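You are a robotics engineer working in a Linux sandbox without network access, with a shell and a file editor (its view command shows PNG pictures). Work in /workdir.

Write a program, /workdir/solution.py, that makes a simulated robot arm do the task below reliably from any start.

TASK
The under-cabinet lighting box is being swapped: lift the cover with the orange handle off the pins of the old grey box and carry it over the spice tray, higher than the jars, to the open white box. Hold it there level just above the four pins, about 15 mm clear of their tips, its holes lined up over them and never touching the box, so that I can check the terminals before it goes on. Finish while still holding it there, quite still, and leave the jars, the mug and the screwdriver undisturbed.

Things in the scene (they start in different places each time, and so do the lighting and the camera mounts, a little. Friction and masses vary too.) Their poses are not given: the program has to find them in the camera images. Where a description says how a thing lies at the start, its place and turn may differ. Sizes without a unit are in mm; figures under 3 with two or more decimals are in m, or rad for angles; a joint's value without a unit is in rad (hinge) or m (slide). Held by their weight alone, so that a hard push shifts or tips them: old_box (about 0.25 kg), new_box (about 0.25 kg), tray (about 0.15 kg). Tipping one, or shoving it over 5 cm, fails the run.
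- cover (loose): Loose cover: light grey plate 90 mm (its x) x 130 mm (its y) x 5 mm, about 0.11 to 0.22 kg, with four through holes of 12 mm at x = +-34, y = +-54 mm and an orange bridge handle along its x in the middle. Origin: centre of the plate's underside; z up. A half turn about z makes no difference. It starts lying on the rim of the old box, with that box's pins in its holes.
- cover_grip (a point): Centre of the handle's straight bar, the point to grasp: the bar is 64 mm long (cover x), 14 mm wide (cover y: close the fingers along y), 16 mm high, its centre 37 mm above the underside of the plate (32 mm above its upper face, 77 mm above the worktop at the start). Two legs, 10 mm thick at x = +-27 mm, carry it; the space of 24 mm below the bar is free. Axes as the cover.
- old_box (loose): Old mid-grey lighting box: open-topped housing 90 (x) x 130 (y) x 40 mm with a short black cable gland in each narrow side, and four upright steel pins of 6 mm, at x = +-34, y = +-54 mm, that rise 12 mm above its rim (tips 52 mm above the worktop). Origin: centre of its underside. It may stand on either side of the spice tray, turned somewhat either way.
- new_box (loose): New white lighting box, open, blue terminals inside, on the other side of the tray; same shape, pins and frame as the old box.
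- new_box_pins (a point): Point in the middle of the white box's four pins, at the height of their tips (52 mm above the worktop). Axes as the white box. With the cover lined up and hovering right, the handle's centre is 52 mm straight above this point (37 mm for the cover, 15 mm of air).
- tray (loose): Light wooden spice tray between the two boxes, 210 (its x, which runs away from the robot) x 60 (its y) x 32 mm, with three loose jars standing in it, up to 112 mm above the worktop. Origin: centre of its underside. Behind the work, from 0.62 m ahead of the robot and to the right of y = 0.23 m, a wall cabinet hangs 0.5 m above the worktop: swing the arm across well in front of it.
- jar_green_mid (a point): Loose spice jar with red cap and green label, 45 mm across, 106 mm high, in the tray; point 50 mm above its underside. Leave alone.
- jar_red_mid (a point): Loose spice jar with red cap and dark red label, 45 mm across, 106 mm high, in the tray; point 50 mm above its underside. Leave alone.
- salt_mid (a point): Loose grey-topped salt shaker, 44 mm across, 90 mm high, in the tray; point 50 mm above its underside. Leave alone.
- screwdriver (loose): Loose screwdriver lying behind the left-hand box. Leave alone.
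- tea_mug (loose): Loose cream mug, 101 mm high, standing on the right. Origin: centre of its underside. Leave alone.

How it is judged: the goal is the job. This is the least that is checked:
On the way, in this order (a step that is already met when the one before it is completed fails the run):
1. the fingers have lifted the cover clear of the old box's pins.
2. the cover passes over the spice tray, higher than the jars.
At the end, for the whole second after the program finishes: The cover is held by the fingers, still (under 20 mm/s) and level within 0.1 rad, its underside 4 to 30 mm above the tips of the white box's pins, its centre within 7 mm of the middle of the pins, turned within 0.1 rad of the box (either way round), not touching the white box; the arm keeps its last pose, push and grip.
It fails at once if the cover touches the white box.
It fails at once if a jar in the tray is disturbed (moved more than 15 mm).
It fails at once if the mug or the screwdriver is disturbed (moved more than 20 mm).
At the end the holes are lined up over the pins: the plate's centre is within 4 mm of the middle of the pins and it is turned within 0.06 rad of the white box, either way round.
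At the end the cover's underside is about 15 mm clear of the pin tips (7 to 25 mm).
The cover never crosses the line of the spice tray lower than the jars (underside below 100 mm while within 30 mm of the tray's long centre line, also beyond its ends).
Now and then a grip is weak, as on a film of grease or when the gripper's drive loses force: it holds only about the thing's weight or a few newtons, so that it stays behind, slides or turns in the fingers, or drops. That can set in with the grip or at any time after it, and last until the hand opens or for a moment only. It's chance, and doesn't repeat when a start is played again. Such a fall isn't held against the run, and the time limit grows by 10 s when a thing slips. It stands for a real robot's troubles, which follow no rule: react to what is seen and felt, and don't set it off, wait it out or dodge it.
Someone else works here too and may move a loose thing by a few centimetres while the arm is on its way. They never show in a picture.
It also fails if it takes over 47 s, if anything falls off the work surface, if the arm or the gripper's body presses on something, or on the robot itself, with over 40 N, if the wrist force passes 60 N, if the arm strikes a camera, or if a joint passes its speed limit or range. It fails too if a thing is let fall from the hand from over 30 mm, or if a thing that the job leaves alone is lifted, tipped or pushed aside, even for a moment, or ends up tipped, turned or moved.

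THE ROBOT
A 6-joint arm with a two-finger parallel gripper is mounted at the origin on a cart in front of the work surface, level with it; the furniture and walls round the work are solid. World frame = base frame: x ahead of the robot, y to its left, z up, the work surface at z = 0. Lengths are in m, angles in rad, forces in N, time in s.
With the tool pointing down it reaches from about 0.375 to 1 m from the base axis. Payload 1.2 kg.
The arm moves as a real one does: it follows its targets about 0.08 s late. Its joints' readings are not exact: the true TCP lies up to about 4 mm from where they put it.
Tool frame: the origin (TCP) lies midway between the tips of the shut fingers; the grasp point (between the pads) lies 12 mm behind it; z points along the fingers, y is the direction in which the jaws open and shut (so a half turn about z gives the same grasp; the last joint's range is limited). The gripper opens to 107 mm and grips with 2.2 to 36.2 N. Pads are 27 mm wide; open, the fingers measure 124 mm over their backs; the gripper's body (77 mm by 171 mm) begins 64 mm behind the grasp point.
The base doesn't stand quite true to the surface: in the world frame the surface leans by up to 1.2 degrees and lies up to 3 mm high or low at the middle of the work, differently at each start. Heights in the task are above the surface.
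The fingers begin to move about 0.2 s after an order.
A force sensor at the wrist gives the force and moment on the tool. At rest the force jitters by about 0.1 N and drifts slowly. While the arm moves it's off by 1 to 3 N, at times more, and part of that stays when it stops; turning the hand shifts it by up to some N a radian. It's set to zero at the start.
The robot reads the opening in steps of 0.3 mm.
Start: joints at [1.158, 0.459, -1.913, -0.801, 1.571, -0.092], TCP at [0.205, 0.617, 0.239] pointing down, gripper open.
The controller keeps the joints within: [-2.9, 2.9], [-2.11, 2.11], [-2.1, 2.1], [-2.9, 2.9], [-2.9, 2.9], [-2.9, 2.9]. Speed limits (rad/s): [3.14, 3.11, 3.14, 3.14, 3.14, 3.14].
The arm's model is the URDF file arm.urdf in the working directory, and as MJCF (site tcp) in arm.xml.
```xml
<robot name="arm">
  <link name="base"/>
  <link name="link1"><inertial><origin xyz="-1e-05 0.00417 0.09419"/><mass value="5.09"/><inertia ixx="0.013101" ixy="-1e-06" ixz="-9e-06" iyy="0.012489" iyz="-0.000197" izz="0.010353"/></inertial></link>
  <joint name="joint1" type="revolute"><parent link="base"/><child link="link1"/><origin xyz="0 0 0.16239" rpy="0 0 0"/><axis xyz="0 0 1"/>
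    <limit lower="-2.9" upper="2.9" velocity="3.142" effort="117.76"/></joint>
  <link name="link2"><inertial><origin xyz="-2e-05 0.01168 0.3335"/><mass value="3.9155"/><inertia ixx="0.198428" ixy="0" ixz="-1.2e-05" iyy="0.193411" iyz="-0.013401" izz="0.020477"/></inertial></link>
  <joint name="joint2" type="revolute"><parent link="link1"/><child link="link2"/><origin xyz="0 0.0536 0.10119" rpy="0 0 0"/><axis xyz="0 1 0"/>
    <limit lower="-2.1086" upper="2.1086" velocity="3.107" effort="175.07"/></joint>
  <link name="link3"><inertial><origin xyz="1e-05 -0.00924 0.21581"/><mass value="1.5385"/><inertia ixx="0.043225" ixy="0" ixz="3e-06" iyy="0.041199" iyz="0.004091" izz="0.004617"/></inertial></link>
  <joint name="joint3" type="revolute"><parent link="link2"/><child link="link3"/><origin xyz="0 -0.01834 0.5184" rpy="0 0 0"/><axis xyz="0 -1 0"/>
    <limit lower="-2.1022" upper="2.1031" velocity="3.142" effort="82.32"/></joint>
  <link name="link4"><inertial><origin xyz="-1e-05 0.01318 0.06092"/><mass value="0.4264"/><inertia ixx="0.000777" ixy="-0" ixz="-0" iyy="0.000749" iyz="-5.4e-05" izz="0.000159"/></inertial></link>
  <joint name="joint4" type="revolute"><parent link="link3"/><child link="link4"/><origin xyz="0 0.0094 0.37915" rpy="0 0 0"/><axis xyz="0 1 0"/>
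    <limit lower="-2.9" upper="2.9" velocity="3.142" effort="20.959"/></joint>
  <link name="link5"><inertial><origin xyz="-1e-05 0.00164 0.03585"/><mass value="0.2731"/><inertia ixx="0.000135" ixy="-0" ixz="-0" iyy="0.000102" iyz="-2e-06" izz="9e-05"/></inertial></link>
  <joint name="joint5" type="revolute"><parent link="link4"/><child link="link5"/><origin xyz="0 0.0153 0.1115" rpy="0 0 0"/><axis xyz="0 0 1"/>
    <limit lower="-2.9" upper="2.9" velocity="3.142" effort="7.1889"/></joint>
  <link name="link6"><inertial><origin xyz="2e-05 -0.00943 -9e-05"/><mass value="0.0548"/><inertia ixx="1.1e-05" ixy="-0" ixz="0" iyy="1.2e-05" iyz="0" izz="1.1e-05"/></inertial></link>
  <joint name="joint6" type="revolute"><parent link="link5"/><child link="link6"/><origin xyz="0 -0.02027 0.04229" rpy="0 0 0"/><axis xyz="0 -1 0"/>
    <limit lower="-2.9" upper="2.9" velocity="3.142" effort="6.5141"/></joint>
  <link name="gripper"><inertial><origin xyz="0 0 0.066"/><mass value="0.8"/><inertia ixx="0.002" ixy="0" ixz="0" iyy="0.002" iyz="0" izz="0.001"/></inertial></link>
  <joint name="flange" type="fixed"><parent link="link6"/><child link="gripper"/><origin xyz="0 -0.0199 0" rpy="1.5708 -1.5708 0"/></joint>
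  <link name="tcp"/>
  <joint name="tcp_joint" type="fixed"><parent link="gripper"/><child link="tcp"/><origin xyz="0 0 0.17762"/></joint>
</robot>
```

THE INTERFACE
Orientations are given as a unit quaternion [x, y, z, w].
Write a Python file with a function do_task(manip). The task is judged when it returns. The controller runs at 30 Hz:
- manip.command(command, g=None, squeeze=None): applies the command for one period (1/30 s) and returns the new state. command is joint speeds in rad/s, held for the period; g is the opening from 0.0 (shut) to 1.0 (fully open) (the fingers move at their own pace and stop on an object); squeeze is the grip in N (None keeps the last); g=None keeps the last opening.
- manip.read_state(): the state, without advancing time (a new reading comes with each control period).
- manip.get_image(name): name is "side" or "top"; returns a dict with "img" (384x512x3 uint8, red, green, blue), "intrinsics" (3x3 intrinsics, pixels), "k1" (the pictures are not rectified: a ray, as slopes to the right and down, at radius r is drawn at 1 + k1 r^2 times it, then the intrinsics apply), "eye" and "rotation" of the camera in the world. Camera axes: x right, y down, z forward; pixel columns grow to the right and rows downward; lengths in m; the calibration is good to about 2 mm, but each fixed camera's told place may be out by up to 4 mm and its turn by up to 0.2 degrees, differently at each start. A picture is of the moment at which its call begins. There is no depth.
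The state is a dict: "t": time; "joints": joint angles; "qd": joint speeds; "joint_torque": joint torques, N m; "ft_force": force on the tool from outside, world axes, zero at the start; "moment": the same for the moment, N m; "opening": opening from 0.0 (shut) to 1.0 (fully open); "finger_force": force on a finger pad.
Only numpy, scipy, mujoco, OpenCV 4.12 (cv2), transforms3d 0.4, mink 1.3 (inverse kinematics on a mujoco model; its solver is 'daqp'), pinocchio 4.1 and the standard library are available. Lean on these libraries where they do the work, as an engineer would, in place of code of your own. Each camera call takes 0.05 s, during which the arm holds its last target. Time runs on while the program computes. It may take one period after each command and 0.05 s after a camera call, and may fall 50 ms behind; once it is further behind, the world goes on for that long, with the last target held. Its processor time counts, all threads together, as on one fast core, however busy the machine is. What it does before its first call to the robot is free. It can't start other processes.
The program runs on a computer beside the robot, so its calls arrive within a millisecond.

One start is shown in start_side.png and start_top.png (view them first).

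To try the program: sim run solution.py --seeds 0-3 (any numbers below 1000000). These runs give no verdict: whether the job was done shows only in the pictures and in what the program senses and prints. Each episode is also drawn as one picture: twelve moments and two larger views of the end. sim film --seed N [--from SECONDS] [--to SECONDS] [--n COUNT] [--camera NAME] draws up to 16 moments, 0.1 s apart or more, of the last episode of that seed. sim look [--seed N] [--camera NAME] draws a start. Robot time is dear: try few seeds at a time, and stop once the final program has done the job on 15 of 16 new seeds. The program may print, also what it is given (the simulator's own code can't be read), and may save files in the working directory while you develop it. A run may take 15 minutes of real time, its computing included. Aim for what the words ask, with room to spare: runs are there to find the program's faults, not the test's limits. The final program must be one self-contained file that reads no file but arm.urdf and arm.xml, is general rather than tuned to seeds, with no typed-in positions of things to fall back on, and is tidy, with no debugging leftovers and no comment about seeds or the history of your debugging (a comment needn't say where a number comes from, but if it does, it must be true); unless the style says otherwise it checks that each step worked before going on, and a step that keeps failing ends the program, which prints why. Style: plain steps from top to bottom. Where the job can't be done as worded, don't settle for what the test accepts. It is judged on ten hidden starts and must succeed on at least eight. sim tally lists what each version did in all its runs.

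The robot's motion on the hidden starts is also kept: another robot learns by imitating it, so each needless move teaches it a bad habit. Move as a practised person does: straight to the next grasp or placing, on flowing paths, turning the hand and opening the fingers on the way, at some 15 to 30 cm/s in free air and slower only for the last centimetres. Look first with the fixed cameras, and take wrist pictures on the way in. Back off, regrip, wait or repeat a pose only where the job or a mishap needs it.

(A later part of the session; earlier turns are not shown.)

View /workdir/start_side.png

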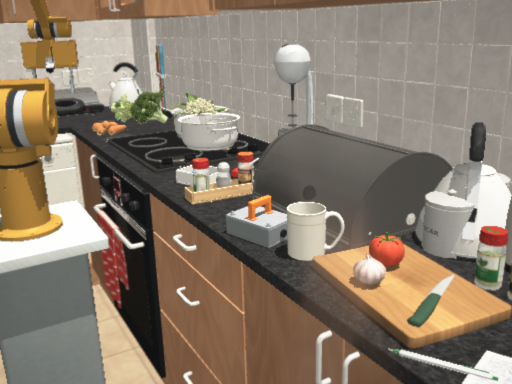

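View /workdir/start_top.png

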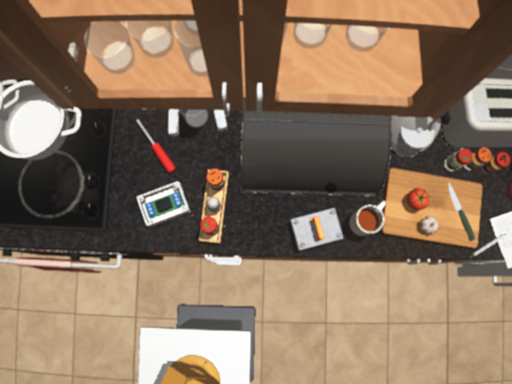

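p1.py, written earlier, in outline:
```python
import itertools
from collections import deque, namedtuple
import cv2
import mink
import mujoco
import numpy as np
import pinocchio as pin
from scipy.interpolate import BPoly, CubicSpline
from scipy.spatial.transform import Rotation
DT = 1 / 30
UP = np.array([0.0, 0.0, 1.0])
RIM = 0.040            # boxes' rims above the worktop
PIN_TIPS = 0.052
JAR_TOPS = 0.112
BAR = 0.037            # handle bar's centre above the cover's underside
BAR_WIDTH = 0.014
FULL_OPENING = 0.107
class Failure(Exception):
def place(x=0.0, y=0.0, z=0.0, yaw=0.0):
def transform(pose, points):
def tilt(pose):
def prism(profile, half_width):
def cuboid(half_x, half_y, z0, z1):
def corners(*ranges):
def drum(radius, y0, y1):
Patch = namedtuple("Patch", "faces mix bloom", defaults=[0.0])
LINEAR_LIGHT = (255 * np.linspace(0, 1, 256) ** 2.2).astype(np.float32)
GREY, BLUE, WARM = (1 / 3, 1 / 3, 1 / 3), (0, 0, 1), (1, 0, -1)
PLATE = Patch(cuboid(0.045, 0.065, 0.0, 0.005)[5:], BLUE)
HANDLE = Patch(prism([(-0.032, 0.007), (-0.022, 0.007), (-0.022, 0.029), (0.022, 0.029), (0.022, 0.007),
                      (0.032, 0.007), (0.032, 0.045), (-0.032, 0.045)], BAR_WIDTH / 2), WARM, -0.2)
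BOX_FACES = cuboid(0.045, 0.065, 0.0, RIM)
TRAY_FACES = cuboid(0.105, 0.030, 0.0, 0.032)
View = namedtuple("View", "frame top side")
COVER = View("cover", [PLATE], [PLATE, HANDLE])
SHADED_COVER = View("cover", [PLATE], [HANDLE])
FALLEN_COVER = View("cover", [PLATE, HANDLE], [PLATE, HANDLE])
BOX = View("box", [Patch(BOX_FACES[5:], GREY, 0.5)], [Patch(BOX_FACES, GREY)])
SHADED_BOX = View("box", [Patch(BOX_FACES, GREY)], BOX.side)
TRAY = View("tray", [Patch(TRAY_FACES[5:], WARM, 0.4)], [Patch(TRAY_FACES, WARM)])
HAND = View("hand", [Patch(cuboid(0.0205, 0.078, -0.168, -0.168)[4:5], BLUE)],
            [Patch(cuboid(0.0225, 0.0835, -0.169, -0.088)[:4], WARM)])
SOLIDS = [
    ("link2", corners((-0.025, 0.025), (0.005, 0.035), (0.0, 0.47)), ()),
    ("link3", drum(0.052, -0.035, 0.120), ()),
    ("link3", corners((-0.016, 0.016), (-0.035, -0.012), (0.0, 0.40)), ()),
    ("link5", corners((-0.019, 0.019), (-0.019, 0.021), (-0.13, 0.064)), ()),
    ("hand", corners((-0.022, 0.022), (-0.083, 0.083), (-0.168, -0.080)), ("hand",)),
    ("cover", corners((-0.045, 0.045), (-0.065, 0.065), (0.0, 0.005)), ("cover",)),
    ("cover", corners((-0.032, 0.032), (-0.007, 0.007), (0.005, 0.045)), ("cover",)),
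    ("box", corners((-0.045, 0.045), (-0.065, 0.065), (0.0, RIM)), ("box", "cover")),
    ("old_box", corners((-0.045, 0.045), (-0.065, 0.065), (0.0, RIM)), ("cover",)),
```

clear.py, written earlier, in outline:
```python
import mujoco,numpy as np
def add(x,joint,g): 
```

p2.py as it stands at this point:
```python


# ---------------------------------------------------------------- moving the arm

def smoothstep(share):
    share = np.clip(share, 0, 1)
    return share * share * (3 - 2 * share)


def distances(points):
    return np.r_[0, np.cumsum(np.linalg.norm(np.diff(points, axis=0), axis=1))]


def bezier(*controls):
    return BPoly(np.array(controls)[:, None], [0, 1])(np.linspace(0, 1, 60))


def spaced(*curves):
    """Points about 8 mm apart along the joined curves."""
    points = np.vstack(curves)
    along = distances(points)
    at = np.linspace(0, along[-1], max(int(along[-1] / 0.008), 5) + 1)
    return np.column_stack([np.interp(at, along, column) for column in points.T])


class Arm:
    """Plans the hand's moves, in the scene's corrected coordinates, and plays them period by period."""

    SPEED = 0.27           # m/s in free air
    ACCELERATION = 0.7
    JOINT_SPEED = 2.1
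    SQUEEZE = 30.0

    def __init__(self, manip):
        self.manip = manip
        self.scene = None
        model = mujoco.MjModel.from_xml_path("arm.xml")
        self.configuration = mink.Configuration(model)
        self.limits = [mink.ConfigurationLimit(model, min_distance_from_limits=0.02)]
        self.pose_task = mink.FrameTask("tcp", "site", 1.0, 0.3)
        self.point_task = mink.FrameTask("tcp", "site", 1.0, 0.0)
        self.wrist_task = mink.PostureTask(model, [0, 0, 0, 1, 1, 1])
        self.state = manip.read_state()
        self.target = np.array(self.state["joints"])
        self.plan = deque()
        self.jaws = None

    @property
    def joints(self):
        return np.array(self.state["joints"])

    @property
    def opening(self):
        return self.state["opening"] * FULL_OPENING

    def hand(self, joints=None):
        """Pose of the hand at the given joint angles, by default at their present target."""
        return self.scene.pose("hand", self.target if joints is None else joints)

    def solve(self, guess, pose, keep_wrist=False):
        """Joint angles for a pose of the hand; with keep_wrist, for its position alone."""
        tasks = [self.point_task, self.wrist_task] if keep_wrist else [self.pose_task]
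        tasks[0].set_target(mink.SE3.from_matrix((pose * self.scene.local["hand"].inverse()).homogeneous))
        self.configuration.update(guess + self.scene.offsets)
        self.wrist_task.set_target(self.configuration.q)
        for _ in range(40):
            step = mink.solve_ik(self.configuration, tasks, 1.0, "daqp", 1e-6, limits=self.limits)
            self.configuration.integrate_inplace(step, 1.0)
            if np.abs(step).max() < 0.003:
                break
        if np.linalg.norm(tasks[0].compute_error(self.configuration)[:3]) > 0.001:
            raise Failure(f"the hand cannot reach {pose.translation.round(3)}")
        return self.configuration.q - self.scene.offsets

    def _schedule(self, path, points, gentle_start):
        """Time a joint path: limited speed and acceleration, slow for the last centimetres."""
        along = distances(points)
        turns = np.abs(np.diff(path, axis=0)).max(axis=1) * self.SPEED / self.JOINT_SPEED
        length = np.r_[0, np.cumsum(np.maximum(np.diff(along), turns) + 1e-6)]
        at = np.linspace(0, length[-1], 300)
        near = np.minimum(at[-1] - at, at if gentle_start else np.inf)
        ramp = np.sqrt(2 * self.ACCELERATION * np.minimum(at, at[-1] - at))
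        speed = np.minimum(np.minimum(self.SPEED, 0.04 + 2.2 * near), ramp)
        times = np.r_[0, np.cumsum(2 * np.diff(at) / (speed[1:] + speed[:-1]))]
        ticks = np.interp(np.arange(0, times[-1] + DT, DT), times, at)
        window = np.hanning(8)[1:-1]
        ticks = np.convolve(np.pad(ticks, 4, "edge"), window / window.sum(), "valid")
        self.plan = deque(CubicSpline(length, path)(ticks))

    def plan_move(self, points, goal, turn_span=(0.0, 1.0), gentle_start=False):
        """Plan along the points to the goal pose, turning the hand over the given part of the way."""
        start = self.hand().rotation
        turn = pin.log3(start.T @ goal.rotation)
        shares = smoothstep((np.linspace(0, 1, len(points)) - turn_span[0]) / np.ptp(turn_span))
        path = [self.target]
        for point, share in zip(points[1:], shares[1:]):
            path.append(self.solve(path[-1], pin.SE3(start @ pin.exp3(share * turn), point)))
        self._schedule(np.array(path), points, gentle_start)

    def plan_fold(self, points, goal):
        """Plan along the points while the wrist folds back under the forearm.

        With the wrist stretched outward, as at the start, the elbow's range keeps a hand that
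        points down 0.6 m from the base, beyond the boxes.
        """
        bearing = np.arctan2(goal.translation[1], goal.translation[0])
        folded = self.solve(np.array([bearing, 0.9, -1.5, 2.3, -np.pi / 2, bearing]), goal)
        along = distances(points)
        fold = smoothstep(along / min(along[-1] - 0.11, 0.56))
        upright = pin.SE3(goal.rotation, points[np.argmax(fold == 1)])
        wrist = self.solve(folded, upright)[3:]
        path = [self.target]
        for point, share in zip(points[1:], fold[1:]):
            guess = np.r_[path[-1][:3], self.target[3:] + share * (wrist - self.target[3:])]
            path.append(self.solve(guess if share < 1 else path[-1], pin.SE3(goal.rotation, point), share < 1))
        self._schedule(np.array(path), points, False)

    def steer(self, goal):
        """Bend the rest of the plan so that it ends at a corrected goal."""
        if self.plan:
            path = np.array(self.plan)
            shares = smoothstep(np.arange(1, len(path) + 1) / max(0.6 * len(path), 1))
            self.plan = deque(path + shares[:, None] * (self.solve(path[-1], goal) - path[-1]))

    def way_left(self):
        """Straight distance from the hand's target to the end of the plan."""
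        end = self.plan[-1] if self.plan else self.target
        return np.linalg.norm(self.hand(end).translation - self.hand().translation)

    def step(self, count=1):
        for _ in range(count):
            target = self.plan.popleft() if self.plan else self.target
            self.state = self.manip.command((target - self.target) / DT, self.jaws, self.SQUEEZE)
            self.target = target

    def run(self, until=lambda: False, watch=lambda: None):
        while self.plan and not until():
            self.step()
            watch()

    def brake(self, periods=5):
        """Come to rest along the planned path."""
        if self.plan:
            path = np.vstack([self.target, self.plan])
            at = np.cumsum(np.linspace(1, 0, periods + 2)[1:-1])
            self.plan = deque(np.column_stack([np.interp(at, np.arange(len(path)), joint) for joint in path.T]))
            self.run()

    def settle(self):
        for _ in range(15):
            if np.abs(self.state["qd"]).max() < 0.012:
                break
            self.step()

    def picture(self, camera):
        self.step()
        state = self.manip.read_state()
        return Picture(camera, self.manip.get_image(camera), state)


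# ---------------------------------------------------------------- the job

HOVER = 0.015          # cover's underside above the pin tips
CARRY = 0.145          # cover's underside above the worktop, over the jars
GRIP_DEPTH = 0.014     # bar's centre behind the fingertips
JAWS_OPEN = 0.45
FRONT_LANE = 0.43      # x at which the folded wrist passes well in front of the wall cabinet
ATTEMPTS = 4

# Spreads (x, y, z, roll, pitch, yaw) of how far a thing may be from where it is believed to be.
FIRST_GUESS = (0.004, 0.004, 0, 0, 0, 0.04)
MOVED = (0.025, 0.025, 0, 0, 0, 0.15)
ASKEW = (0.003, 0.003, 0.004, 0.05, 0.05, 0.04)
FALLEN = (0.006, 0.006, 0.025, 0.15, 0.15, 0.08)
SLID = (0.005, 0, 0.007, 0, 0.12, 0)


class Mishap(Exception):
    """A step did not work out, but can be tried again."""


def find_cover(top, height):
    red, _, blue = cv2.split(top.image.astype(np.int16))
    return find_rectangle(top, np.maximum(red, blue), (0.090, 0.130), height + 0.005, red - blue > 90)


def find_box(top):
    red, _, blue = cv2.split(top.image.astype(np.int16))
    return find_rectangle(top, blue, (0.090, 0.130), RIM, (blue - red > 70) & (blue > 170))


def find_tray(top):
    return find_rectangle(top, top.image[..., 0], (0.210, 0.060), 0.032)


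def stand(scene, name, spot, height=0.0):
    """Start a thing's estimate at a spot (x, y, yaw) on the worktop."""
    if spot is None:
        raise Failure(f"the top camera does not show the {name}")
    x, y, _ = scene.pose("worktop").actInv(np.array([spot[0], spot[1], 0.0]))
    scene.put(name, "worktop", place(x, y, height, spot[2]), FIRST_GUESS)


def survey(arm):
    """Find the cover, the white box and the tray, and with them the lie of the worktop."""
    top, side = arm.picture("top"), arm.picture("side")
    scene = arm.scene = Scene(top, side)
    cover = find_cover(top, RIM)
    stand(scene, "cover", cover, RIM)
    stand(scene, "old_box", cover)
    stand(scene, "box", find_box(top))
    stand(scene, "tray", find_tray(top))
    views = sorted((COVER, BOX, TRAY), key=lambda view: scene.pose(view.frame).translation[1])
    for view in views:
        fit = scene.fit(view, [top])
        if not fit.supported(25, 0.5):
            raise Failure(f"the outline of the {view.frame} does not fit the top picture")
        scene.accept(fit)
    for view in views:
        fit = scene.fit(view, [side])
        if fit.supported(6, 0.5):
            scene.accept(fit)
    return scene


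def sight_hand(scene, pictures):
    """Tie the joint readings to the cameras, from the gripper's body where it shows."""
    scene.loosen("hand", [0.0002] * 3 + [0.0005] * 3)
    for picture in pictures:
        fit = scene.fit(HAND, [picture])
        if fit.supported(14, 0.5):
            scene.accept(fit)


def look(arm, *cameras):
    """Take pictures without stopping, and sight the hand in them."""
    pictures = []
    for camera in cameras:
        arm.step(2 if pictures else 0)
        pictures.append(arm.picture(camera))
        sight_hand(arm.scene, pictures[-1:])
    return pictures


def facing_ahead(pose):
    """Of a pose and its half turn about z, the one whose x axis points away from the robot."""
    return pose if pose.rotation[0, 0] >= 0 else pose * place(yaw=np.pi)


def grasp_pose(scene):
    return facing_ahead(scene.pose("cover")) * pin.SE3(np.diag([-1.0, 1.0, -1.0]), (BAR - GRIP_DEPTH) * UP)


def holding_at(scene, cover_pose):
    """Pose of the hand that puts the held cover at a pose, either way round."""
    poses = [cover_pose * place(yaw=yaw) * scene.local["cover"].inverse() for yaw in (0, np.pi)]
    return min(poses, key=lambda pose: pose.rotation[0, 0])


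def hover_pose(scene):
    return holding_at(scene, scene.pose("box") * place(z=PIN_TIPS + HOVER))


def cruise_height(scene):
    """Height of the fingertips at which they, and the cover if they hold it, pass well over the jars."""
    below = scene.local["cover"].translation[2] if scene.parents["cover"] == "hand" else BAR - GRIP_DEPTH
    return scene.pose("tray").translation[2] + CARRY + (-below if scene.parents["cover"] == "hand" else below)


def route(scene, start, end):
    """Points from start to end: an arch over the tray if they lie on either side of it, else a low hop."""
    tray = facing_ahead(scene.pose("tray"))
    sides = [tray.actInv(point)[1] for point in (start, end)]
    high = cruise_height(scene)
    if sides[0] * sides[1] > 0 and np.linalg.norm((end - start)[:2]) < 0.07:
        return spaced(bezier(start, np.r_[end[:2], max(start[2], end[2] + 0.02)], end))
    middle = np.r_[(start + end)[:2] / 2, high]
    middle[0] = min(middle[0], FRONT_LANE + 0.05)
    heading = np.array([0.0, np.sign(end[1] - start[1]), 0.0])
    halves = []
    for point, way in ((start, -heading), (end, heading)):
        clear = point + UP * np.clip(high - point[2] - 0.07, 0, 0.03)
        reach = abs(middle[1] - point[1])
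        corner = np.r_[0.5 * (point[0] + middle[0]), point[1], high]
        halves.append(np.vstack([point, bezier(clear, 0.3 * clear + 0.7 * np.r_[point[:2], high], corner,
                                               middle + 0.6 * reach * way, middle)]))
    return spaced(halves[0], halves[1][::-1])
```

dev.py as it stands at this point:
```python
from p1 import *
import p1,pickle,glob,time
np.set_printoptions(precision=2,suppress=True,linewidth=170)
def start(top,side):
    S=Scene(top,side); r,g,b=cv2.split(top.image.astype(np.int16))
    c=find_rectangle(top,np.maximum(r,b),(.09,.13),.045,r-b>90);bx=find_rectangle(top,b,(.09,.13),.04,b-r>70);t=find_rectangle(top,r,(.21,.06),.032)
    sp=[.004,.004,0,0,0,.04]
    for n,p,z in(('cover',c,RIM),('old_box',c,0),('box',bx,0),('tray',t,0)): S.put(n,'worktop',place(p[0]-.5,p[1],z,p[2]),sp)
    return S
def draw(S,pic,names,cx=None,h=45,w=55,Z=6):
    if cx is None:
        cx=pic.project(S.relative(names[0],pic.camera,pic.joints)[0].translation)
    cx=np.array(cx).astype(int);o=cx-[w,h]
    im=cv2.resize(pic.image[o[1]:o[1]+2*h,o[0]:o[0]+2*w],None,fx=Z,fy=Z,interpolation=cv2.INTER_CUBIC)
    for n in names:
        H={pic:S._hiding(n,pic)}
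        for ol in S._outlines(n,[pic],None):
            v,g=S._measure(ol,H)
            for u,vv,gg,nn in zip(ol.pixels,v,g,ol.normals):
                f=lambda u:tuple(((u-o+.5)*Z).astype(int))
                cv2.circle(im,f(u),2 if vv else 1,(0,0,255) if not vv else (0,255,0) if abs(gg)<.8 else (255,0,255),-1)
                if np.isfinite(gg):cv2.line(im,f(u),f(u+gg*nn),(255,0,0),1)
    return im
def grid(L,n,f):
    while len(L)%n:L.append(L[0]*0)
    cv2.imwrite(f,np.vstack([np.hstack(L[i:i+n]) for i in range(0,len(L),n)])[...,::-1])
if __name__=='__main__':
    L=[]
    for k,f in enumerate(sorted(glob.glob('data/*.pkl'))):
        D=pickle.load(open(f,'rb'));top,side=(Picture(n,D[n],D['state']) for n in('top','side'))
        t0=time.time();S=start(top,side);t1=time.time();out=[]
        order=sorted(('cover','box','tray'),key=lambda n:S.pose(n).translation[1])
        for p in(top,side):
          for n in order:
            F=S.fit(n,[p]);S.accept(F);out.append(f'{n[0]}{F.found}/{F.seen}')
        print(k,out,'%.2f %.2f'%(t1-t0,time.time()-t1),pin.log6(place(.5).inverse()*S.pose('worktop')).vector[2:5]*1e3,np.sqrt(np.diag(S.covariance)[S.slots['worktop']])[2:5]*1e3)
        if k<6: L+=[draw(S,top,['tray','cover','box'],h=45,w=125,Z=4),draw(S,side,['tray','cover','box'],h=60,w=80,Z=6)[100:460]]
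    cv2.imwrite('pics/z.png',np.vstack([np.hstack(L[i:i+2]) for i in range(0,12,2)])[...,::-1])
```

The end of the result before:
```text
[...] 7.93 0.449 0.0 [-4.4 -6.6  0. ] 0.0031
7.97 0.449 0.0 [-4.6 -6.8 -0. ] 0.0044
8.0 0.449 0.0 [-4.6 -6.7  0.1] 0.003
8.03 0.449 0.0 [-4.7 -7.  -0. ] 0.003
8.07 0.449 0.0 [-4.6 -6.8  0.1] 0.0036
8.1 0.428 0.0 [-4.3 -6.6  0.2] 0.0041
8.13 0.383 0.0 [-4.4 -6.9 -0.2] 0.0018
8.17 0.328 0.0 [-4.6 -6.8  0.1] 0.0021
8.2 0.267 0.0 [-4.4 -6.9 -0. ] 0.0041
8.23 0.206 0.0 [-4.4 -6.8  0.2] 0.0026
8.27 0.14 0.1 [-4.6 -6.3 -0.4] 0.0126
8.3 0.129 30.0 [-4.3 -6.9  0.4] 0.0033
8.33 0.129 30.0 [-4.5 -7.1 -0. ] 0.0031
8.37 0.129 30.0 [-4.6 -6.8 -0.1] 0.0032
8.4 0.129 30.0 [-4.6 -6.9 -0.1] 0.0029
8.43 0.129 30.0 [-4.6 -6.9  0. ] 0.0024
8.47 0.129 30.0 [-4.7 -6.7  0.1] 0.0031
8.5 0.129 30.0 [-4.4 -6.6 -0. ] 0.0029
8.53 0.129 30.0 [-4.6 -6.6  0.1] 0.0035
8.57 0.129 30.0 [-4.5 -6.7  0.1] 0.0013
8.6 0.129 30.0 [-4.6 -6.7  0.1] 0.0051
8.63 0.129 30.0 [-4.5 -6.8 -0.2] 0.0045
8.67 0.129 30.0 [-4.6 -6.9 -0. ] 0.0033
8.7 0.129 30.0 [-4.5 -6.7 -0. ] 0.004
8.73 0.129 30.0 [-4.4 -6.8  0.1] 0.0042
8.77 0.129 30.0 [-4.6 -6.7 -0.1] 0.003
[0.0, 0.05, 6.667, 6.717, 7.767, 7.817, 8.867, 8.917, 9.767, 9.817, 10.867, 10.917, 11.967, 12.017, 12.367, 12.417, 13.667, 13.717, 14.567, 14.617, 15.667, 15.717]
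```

```bash
cd /workdir; python - <<'E'
s=open('p2.py').read()
a=s.index('        bearing = np.arctan2');b=s.index('    def steer')
s=s[:a]+'''        bearing = np.arctan2(goal.translation[1], goal.translation[0])
        folded = [np.array([bearing, 0.9, -1.5, 2.3, -np.pi / 2, bearing])]
        for point in points[:0:-1]:
            folded.append(self.solve(folded[-1], pin.SE3(goal.rotation, point)))
        along = distances(points)
        shares = smoothstep(along / min(along[-1] - 0.11, 0.56))
        path = [self.target]
        for point, share, joints in zip(points[1:], shares[1:], folded[::-1]):
            guess = np.r_[path[-1][:3], (self.target + share * (joints - self.target))[3:]]
            path.append(self.solve(guess, pin.SE3(goal.rotation, point), keep_wrist=True))
        self._schedule(np.array(path), points, self.SPEED, False)

'''+s[b:]
s=s.replace('def _schedule(self, path, points, gentle_start)','def _schedule(self, path, points, top_speed, gentle_start)').replace('.max(axis=1) * self.SPEED /','.max(axis=1) * top_speed /').replace('np.minimum(self.SPEED, 0.04','np.minimum(top_speed, 0.04')
a=s.index('    def plan_move');b=s.index('    def plan_fold')
s=s[:a]+'''    def plan_move(self, points, goal, loaded=False):
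        """Plan along the points to the goal pose, turning the hand in the middle part of the way."""
        start = self.hand().rotation
        turn = pin.log3(start.T @ goal.rotation)
        shares = smoothstep(np.linspace(-0.3, 1.4, len(points)))
        path = [self.target]
        for point, share in zip(points[1:], shares[1:]):
            path.append(self.solve(path[-1], pin.SE3(start @ pin.exp3(share * turn), point)))
        self._schedule(np.array(path), points, self.LOADED_SPEED if loaded else self.SPEED, loaded)

'''+s[b:]
s=s.replace('    ACCELERATION = 0.7','    LOADED_SPEED = 0.21\n    ACCELERATION = 0.7')
a=s.index('def cruise_height')
s=s[:a]+'''def holding(scene):
    return scene.parents["cover"] == "hand"


def cruise_height(scene):
    """Height of the fingertips at which they, and the cover if they hold it, pass well over the jars."""
    underside = scene.local["cover"].translation[2] if holding(scene) else BAR - GRIP_DEPTH
    return scene.pose("tray").translation[2] + CARRY + underside


def arch(start, end, high):
    """Points that rise from start, cross at a height, drawn in from the wall cabinet, and sink to end."""
    middle = np.r_[min((start[0] + end[0]) / 2, FRONT_LANE + 0.05), (start[1] + end[1]) / 2, high]
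    halves = []
    for foot in (start, end):
        clear = foot + UP * np.clip(high - foot[2] - 0.07, 0, 0.03)
        halves.append(np.vstack([foot, bezier(clear,
                                              0.3 * clear + 0.7 * np.r_[foot[:2], high],
                                              [(foot[0] + middle[0]) / 2, foot[1], high],
                                              [middle[0], 0.6 * foot[1] + 0.4 * middle[1], high],
                                              middle)]))
    return spaced(halves[0], halves[1][::-1])


def plan_to(arm, goal):
    """Plan the way to a pose of the hand: straight if very near, a low hop if near, else an arch."""
    start, end = arm.hand().translation, goal.translation
    way = np.linalg.norm((end - start)[:2])
    if way < 0.008:
        points = spaced(start, end)
    elif way < 0.07:
        above = goal.act(-0.028 * UP)
        high = max(start[2], above[2] + 0.010)
        points = spaced(bezier(start, np.r_[start[:2], high], np.r_[above[:2], high], above), end)
    else:
        points = arch(start, end, cruise_height(arm.scene))
    arm.plan_move(points, goal, loaded=holding(arm.scene))


def step_aside(arm, spot):
    """Move to the left of a spot, from where the arm does not hide it from the top camera, and look."""
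    aside = np.array([FRONT_LANE, np.clip(spot[1] + 0.2, 0.08, 0.37), cruise_height(arm.scene)])
    plan_to(arm, pin.SE3(arm.hand().rotation, aside))
    arm.run(watch=lambda: holding(arm.scene) and feel_cover(arm))
    return look(arm, "top", "side")


def in_place(scene, view, pictures):
    """False if the pictures show that a standing thing is no longer where it was."""
    here = scene.fit(view, pictures, draws=0)
    if here.seen < 8 or here.supported(0, 0.75):
        return True
    there = scene.fit(view, pictures, MOVED, draws=2500)
    way = np.linalg.norm(there.shift[scene.slots[view.frame]][:2])
    if way < 0.006 and there.supported(0, 0.4):
        return True
    return here.supported(0, 0.4) and not there.supported(here.found + 8, 0.6)


def refit(scene, view, pictures, spread, points, share):
    """Search the pictures for a thing that has moved, and take its new pose if it is well supported."""
    fit = scene.fit(view, pictures, spread, draws=5000)
    if fit.supported(points, share):
        scene.accept(fit)
    return fit.supported(points, share)


def seek_cover(arm, spot):
    """Get a clear view of the cover, last known near a spot, and find how it lies."""
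    scene = arm.scene
    top, side = step_aside(arm, spot)
    for height in (RIM, 0.0, 2 * RIM):
        found = find_cover(top, height)
        if found is not None:
            stand(scene, "cover", found, height)
            if refit(scene, FALLEN_COVER, [top, side], FALLEN, 60, 0.55):
                break
    else:
        raise Failure("the cover is not to be seen lying handle up")
    if tilt(scene.pose("cover")) > 0.5:
        raise Failure("the cover lies too steeply to be grasped")


def follow_cover(arm, pictures):
    """Keep the plan aimed at the cover; False if it had been moved, so that the way is a new one."""
    scene = arm.scene
    if in_place(scene, SHADED_COVER, pictures):
        arm.steer(grasp_pose(scene))
        return True
    print("the cover has been moved")
    arm.brake()
    if not refit(scene, SHADED_COVER, pictures, MOVED, 22, 0.6):
        seek_cover(arm, scene.pose("cover").translation)
    scene.local["old_box"] = scene.local["cover"] * place(z=-RIM)
    plan_to(arm, grasp_pose(scene))
    return False


def follow_box(arm, pictures):
    """Keep the plan aimed at the white box; False if it had been moved, so that the way is a new one."""
    scene = arm.scene
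    if in_place(scene, SHADED_BOX, pictures):
        arm.steer(hover_pose(scene))
        return True
    print("the white box is not where it was")
    arm.brake()
    tops = [picture for picture in pictures if picture.camera == "top"]
    if not refit(scene, BOX, tops, MOVED, 55, 0.8):
        top, side = step_aside(arm, scene.pose("box").translation)
        if not refit(scene, BOX, [top], MOVED, 50, 0.7):
            raise Failure("the white box is not to be found")
    plan_to(arm, hover_pose(scene))
    return False


def feel_cover(arm):
    if arm.opening < 0.004:
        raise Mishap("the cover slipped out of the fingers")


def grip_is_weak(arm):
    return arm.state["finger_force"] < 0.4 * arm.SQUEEZE


def cover_slid(scene, pictures):
    """Update the cover's pose in the fingers from the side picture; True if it has slid or turned."""
    sides = [picture for picture in pictures if picture.camera == "side"]
    scene.loosen("cover", [0.0003, 0, 0.0003, 0, 0.005, 0])
    firm = scene.fit(SHADED_COVER, sides, draws=0)
    loose = scene.fit(SHADED_COVER, sides, SLID, draws=1200)
    x, _, z, _, pitch, _ = np.abs(loose.shift[scene.slots["cover"]])
    if (max(x, z) > 0.0025 or pitch > 0.07) and loose.supported(max(firm.found + 2, 10), 0.55):
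        scene.accept(loose)
        return True
    if firm.supported(6, 0.4):
        scene.accept(firm)
    elif firm.seen >= 12:
        raise Mishap("the handle is not seen where the fingers should hold it")
    return False


def fly_to_cover(arm):
    """Swing in from the start, folding the wrist, and glance at the cover when passing the tray."""
    goal = grasp_pose(arm.scene)
    start, above = arm.hand().translation, goal.act(-0.05 * UP)
    high = cruise_height(arm.scene) + 0.02
    arm.jaws = JAWS_OPEN
    arm.plan_fold(spaced(bezier(start, [FRONT_LANE - 0.07, start[1] - 0.1, high + 0.02],
                                [FRONT_LANE, start[1] - 0.32, high], [FRONT_LANE, above[1] + 0.03, high],
                                above + 0.06 * UP, above), goal.translation), goal)
    tray = arm.scene.pose("tray").translation
    if above[1] < tray[1]:
        arm.run(until=lambda: arm.hand().translation[1] < tray[1] + 0.09)
        follow_cover(arm, look(arm, "top"))


def grasp(arm):
    """Check the cover once more from just above it, sink astride its handle and close the fingers."""
    for _ in range(ATTEMPTS):
        arm.run(until=lambda: arm.way_left() < 0.07)
        if follow_cover(arm, look(arm, "top", "side")):
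            break
    else:
        raise Failure("the cover does not stay in one place")

    free = np.array(arm.state["ft_force"])

    def feel_for_bump():
        if arm.state["ft_force"][2] - free[2] > 8:
            arm.plan.clear()
            raise Mishap("the fingers met something on the way down")

    arm.run(until=lambda: len(arm.plan) <= 4, watch=feel_for_bump)
    arm.jaws = 0.0
    for _ in range(30):
        before = arm.opening
        arm.step()
        if not arm.plan and arm.opening < 0.03 and abs(arm.opening - before) < 0.0005:
            break
    if abs(arm.opening - BAR_WIDTH) > 0.003:
        raise Mishap(f"the fingers closed to {arm.opening * 1000:.0f} mm, not on the handle")
    if grip_is_weak(arm):
        raise Mishap("the fingers grip too weakly")
    arm.scene.grip(arm.joints)


def lift(arm):
    """Lift the cover off the pins, as the start of the carry, and see that it came along unslid."""
    floor = arm.hand().translation[2]
    plan_to(arm, hover_pose(arm.scene))
    arm.run(until=lambda: arm.hand().translation[2] > floor + 0.05 or grip_is_weak(arm),
            watch=lambda: feel_cover(arm))
    if grip_is_weak(arm):
        raise Mishap("the grip went weak")
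    pictures = look(arm, "side", "top")
    feel_cover(arm)
    if cover_slid(arm.scene, pictures):
        raise Mishap("the cover slid in the fingers")
    follow_box(arm, pictures)


def carry(arm):
    """Carry the cover over the tray and down to the white box, looking at both on the way."""
    scene = arm.scene
    half_way = 0.55 * arm.way_left()
    arm.run(until=lambda: arm.way_left() < half_way, watch=lambda: feel_cover(arm))
    follow_box(arm, look(arm, "top"))
    for _ in range(ATTEMPTS):
        arm.run(until=lambda: arm.way_left() < 0.075, watch=lambda: feel_cover(arm))
        pictures = look(arm, "top", "side")
        feel_cover(arm)
        if cover_slid(scene, pictures):
            print("the cover has slid in the fingers; allowing for it")
        if follow_box(arm, pictures):
            arm.run(watch=lambda: feel_cover(arm))
            return
    raise Failure("the white box does not stay in one place")


def line_up(arm):
    """Check at rest that the cover hovers as it should, and correct what is left."""
    scene = arm.scene
    slides = 0
    for _ in range(6):
        arm.settle()
        pictures = look(arm, "top", "side")
        feel_cover(arm)
        slid = cover_slid(scene, pictures)
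        slides += slid
        if slides > 1:
            raise Mishap("the cover keeps sliding in the fingers")
        if follow_box(arm, pictures):
            cover = facing_ahead(scene.relative("cover", "box", arm.joints)[0])
            off_centre, gap = np.linalg.norm(cover.translation[:2]), cover.translation[2] - PIN_TIPS
            turn = np.linalg.norm(pin.log3(cover.rotation))
            if not slid and off_centre < 0.0015 and abs(gap - HOVER) < 0.003 and turn < 0.025:
                print(f"holding the cover {gap * 1000:.0f} mm above the pins, {off_centre * 1000:.1f} mm off centre")
                return
            plan_to(arm, hover_pose(scene))
        arm.run(watch=lambda: feel_cover(arm))
    raise Failure("the cover cannot be lined up over the pins")


def set_down(arm, seat):
    """Lower the held cover to where it was picked up, stopping if it meets something sooner."""
    plan_to(arm, holding_at(arm.scene, seat))
    arm.run(until=lambda: arm.way_left() < 0.025 or arm.opening < 0.004)
    free = arm.state["ft_force"][2]
    arm.run(until=lambda: arm.state["ft_force"][2] - free > 5 or arm.opening < 0.004)
    arm.brake(2)


def recover(arm, seat):
    """After a mishap: put the cover back if it is still held, let go, find it and plan a new grasp."""
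    scene = arm.scene
    arm.brake()
    if holding(scene) and arm.opening > 0.004:
        set_down(arm, seat)
    arm.jaws = JAWS_OPEN
    arm.step(14)
    scene.put("cover", "worktop", scene.pose("worktop").inverse() * seat, [0] * 6)
    here = arm.hand().translation
    if (np.linalg.norm((here - seat.translation)[:2]) > 0.05
            or not refit(scene, SHADED_COVER, look(arm, "top", "side"), ASKEW, 15, 0.55)):
        seek_cover(arm, here)
    plan_to(arm, grasp_pose(scene))


def do_task(manip):
    arm = Arm(manip)
    try:
        scene = survey(arm)
        fly_to_cover(arm)
        for _ in range(ATTEMPTS):
            seat = None
            try:
                grasp(arm)
                seat = scene.pose("cover", arm.joints)
                lift(arm)
                carry(arm)
                line_up(arm)
                return
            except Mishap as mishap:
                print(f"{mishap}; trying again")
                recover(arm, scene.pose("cover") if seat is None else seat)
        raise Failure(f"the cover was not held securely in {ATTEMPTS} attempts")
    except Failure as failure:
        arm.brake()
        print(f"giving up: {failure}")
'''
open('p2.py','w').write(s)
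E
cat p1.py p2.py > solution.py; rm p1.py p2.py
sed -i 's/^from p1 import/from solution import/; s/import p1,/import solution,/' dev.py
cat > wrap.py <<'E'


# ---- development wrapper: record everything
import pickle as _pk, time as _tm
_real = do_task
_EV = []
_M = [None]
class _Rec:
    def __init__(s, m): s.m = m; s.pics = []; s.steps = []
    def read_state(s): return s.m.read_state()
    def command(s, c, g=None, q=None):
        st = s.m.command(c, g, q); s.steps.append((np.array(c), g, st)); return st
    def get_image(s, n):
        st = s.m.read_state(); i = s.m.get_image(n); s.pics.append((n, st, i)); return i
def _trace(name):
    f = globals()[name]
    def g(*a, **k):
        _EV.append((name, len(_M[0].pics), _M[0].m.read_state()['t'])); return f(*a, **k)
    globals()[name] = g
for _n in ('fly_to_cover','grasp','lift','carry','line_up','recover','step_aside','set_down'): _trace(_n)
_fit = Scene.fit; _FL = []; _SC = []
def _f(self, view, pictures, spread=None, draws=150):
    r = _fit(self, view, pictures, spread, draws); _SC[:] = [self]
    _FL.append('%d:%s%s%s %d/%d' % (len(_M[0].pics), view.frame, ''.join(p.camera[0] for p in pictures).upper(), '*' * (spread is not None), r.found, r.seen)); return r
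Scene.fit = _f
def do_task(manip):
    r = _M[0] = _Rec(manip)
    try: _real(r)
    finally:
        k = int(r.pics[0][2]['eye'][0] * 1e6)
        T = np.array([s[2]['t'] for s in r.steps]); d = np.diff(T)
        print('id', k, ' '.join('%s@%.1f' % (e[0], e[2]) for e in _EV), 'end %.1f' % T[-1], 'maxgap %.2f' % d.max(), 'ffmin', round(min([s[2]['finger_force'] for s in r.steps[-60:]]),1))
        _pk.dump(dict(pics=r.pics, steps=r.steps, ev=_EV, fits=_FL), open('rec/e%d_%d.pkl' % (k, _tm.time() % 1e6), 'wb'))
E
mkdir -p old; mv rec/r*.pkl old/
cat > t7.py <<'E'
# offline: geometry of planned paths
from dev import *
import clear as C
class M:
    def __init__(s,D):s.D=D
    def read_state(s):return s.D['state']
    def command(s,*a):return s.D['state']
    def get_image(s,n):return s.D[n]
for f in sorted(glob.glob('data/*.pkl')):
    arm=Arm(M(pickle.load(open(f,'rb'))));t=time.process_time();S=survey(arm);t1=time.process_time()
    arm.run=lambda **k:None;solution.follow_cover=lambda*a:0;solution.look=lambda*a:0
    fly_to_cover(arm);t2=time.process_time();Q=np.array(arm.plan);v=np.diff(Q,axis=0)*30
    print('%.2f %.2f'%(t1-t,t2-t1),S.pose('cover').translation,'T %.1f v %.2f a %.1f'%(len(Q)/30,abs(v).max(),abs(np.diff(v,axis=0)).max()*30),C.clear(Q))
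    arm.target=Q[-1];S.grip(arm.target);t=time.process_time();plan_to(arm,hover_pose(S));t=time.process_time()-t;Q=np.array(arm.plan);v=np.diff(Q,axis=0)*30
    gap=9
    for q in Q:
        T=S.relative('cover','tray',q)[0];P=transform(T,corners((-.045,.045),(-.065,.065),(0,)))
        dy=max(P[:,1].min(),-P[:,1].max())-.025;dz=P[:,2].min()-.112;gap=min(gap,np.hypot(max(dy,0),max(dz,0)))
    print('     carry %.2f T %.1f v %.2f a %.1f jar gap %.3f'%(t,len(Q)/30,abs(v).max(),abs(np.diff(v,axis=0)).max()*30,gap),C.clear(Q))
E
python t7.py
```

```text
Traceback (most recent call last):
  File "/workdir/t7.py", line 12, in <module>
    fly_to_cover(arm);t2=time.process_time();Q=np.array(arm.plan);v=np.diff(Q,axis=0)*30
    ~~~~~~~~~~~~^^^^^
  File "/workdir/solution.py", line 778, in fly_to_cover
    arm.plan_fold(spaced(bezier(start, [FRONT_LANE - 0.07, start[1] - 0.1, high + 0.02],
    ~~~~~~~~~~~~~^^^^^^^^^^^^^^^^^^^^^^^^^^^^^^^^^^^^^^^^^^^^^^^^^^^^^^^^^^^^^^^^^^^^^^^
  File "/workdir/solution.py", line 476, in plan_fold
    folded.append(self.solve(folded[-1], pin.SE3(goal.rotation, point)))
                  ~~~~~~~~~~^^^^^^^^^^^^^^^^^^^^^^^^^^^^^^^^^^^^^^^^^^^
  File "/workdir/solution.py", line 439, in solve
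    raise Failure(f"the hand cannot reach {pose.translation.round(3)}")
solution.Failure: the hand cannot reach [0.21 0.61 0.24]
```

```bash
cd /workdir; python - <<'E'
s=open('solution.py').read()
a=s.index('        folded = [np.array([bearing');b=s.index('        self._schedule(np.array(path), points, self.SPEED, False)')
s=s[:a]+'''        folded = self.solve(np.array([bearing, 0.9, -1.5, 2.3, -np.pi / 2, bearing]), goal)
        along = distances(points)
        shares = smoothstep(along / min(along[-1] - 0.11, 0.56))
        path = [self.target]
        for point, share in zip(points[1:], shares[1:]):
            joints = path[-1]
            for _ in range(3):
                swing, shoulder, elbow = (joints - folded)[:3]
                upright = folded[3:] + [elbow - shoulder, 0, swing]
                guess = np.r_[joints[:3], (1 - share) * self.target[3:] + share * upright]
                joints = self.solve(guess, pin.SE3(goal.rotation, point), keep_wrist=True)
            path.append(joints)
'''+s[b:]
open('solution.py','w').write(s)
E
python t7.py
```

```text
0.07 0.04 [0.49 0.08 0.04] T 3.5 v 2.10 a 4.6 {'cab': (0.053, 'fore'), 'mixer': (0.042, 'm4'), 'jars': (0.014, 'body')}
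     carry 0.01 T 3.1 v 0.44 a 2.1 jar gap 0.027 {'cab': (0.05, 'fore'), 'hand': (0.061, 'fore'), 'mixer': (0.044, 'm4'), 'jars': (0.014, 'body')}
0.07 0.06 [ 0.46 -0.2   0.04] T 4.5 v 2.10 a 4.6 {'cab': (0.061, 'm4'), 'hand': (0.075, 'fore'), 'bin': (0.072, 'body'), 'jars': (0.039, 'body')}
     carry 0.01 T 3.1 v 0.55 a 2.3 jar gap 0.026 {'cab': (0.047, 'fore'), 'hand': (0.058, 'fore'), 'mixer': (0.039, 'm4'), 'bin': (0.072, 'body'), 'jars': (0.039, 'body')}
0.07 0.04 [0.49 0.11 0.04] T 3.5 v 2.10 a 4.6 {'cab': (0.057, 'm4'), 'mixer': (0.05, 'm4'), 'jars': (0.018, 'body')}
     carry 0.01 T 3.7 v 0.45 a 2.2 jar gap 0.028 {'cab': (0.052, 'fore'), 'hand': (0.062, 'fore'), 'mixer': (0.05, 'm4'), 'bin': (0.0, 'm4'), 'jars': (0.018, 'body'), 'mug': (0.045, 'fing2')}
0.07 0.07 [ 0.46 -0.3   0.04] T 4.9 v 2.10 a 4.7 {'cab': (0.062, 'm4'), 'hand': (0.079, 'fore'), 'bin': (0.085, 'fing'), 'jars': (0.059, 'fing'), 'mug': (0.043, 'body')}
     carry 0.02 T 3.9 v 0.49 a 2.0 jar gap 0.029 {'cab': (0.042, 'fore'), 'hand': (0.058, 'fore'), 'mixer': (0.044, 'm4'), 'bin': (0.085, 'fing'), 'jars': (0.049, 'fing2'), 'mug': (0.043, 'body')}
0.06 0.06 [ 0.44 -0.24  0.04] T 4.6 v 2.10 a 4.6 {'cab': (0.063, 'm4'), 'hand': (0.081, 'fore'), 'jars': (0.057, 'fing'), 'mug': (0.091, 'body')}
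     carry 0.01 T 3.3 v 0.57 a 1.9 jar gap 0.030 {'cab': (0.045, 'fore'), 'hand': (0.059, 'fore'), 'mixer': (0.028, 'm4'), 'jars': (0.029, 'fing2'), 'mug': (0.091, 'body')}
0.07 0.05 [0.5  0.14 0.04] T 3.4 v 2.10 a 4.9 {'cab': (0.051, 'fore'), 'mixer': (0.042, 'm4'), 'jars': (0.036, 'body')}
     carry 0.01 T 3.6 v 0.45 a 2.0 jar gap 0.023 {'cab': (0.048, 'fore'), 'hand': (0.061, 'fore'), 'mixer': (0.043, 'm4'), 'jars': (0.036, 'body'), 'mug': (0.084, 'body')}
0.06 0.06 [ 0.46 -0.2   0.04] T 4.5 v 2.10 a 4.6 {'cab': (0.062, 'm4'), 'hand': (0.075, 'fore'), 'bin': (0.085, 'fing2'), 'jars': (0.038, 'body')}
     carry 0.01 T 3.4 v 0.76 a 2.0 jar gap 0.029 {'cab': (0.062, 'fore'), 'hand': (0.07, 'fore'), 'mixer': (0.086, 'm4'), 'bin': (0.085, 'fing2'), 'jars': (0.038, 'body')}
0.07 0.04 [0.52 0.09 0.04] T 3.6 v 2.10 a 4.5 {'cab': (0.044, 'fore'), 'mixer': (0.023, 'm4'), 'jars': (0.016, 'body')}
     carry 0.01 T 3.5 v 0.46 a 1.9 jar gap 0.027 {'cab': (0.043, 'fore'), 'hand': (0.057, 'fore'), 'mixer': (0.024, 'm4'), 'bin': (0.085, 'fing'), 'jars': (0.016, 'body'), 'mug': (0.065, 'body')}
0.07 0.04 [0.56 0.17 0.04] T 3.4 v 2.10 a 4.9 {'cab': (0.038, 'fore'), 'mixer': (0.035, 'm4'), 'jars': (0.057, 'body')}
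     carry 0.02 T 3.9 v 0.52 a 2.4 jar gap 0.032 {'cab': (0.036, 'fore'), 'hand': (0.057, 'fore'), 'mixer': (0.026, 'm4'), 'bin': (0.086, 'fing'), 'jars': (0.048, 'fing2'), 'mug': (0.071, 'body')}
0.09 0.14 [ 0.45 -0.32  0.04] T 4.9 v 2.10 a 4.6 {'cab': (0.062, 'm4'), 'hand': (0.078, 'fore'), 'bin': (0.094, 'fing2'), 'jars': (0.062, 'fing'), 'mug': (0.038, 'body')}
     carry 0.02 T 3.6 v 0.73 a 2.3 jar gap 0.029 {'cab': (0.066, 'fore'), 'hand': (0.072, 'fore'), 'mixer': (0.086, 'm4'), 'bin': (0.094, 'fing2'), 'jars': (0.046, 'fing2'), 'mug': (0.038, 'body')}
0.07 0.06 [ 0.48 -0.22  0.04] T 4.6 v 2.10 a 4.6 {'cab': (0.06, 'm4'), 'hand': (0.071, 'fore'), 'bin': (0.064, 'fing'), 'jars': (0.049, 'body')}
     carry 0.01 T 3.2 v 0.44 a 2.1 jar gap 0.027 {'cab': (0.049, 'fore'), 'hand': (0.058, 'fore'), 'mixer': (0.057, 'm4'), 'bin': (0.064, 'fing'), 'jars': (0.048, 'fing2')}
0.06 0.06 [ 0.44 -0.21  0.04] T 4.5 v 2.11 a 4.6 {'cab': (0.063, 'm4'), 'hand': (0.08, 'fore'), 'jars': (0.042, 'body')}
     carry 0.01 T 3.4 v 0.47 a 2.1 jar gap 0.027 {'cab': (0.056, 'fore'), 'hand': (0.067, 'fore'), 'mixer': (0.072, 'm4'), 'jars': (0.042, 'body')}
```

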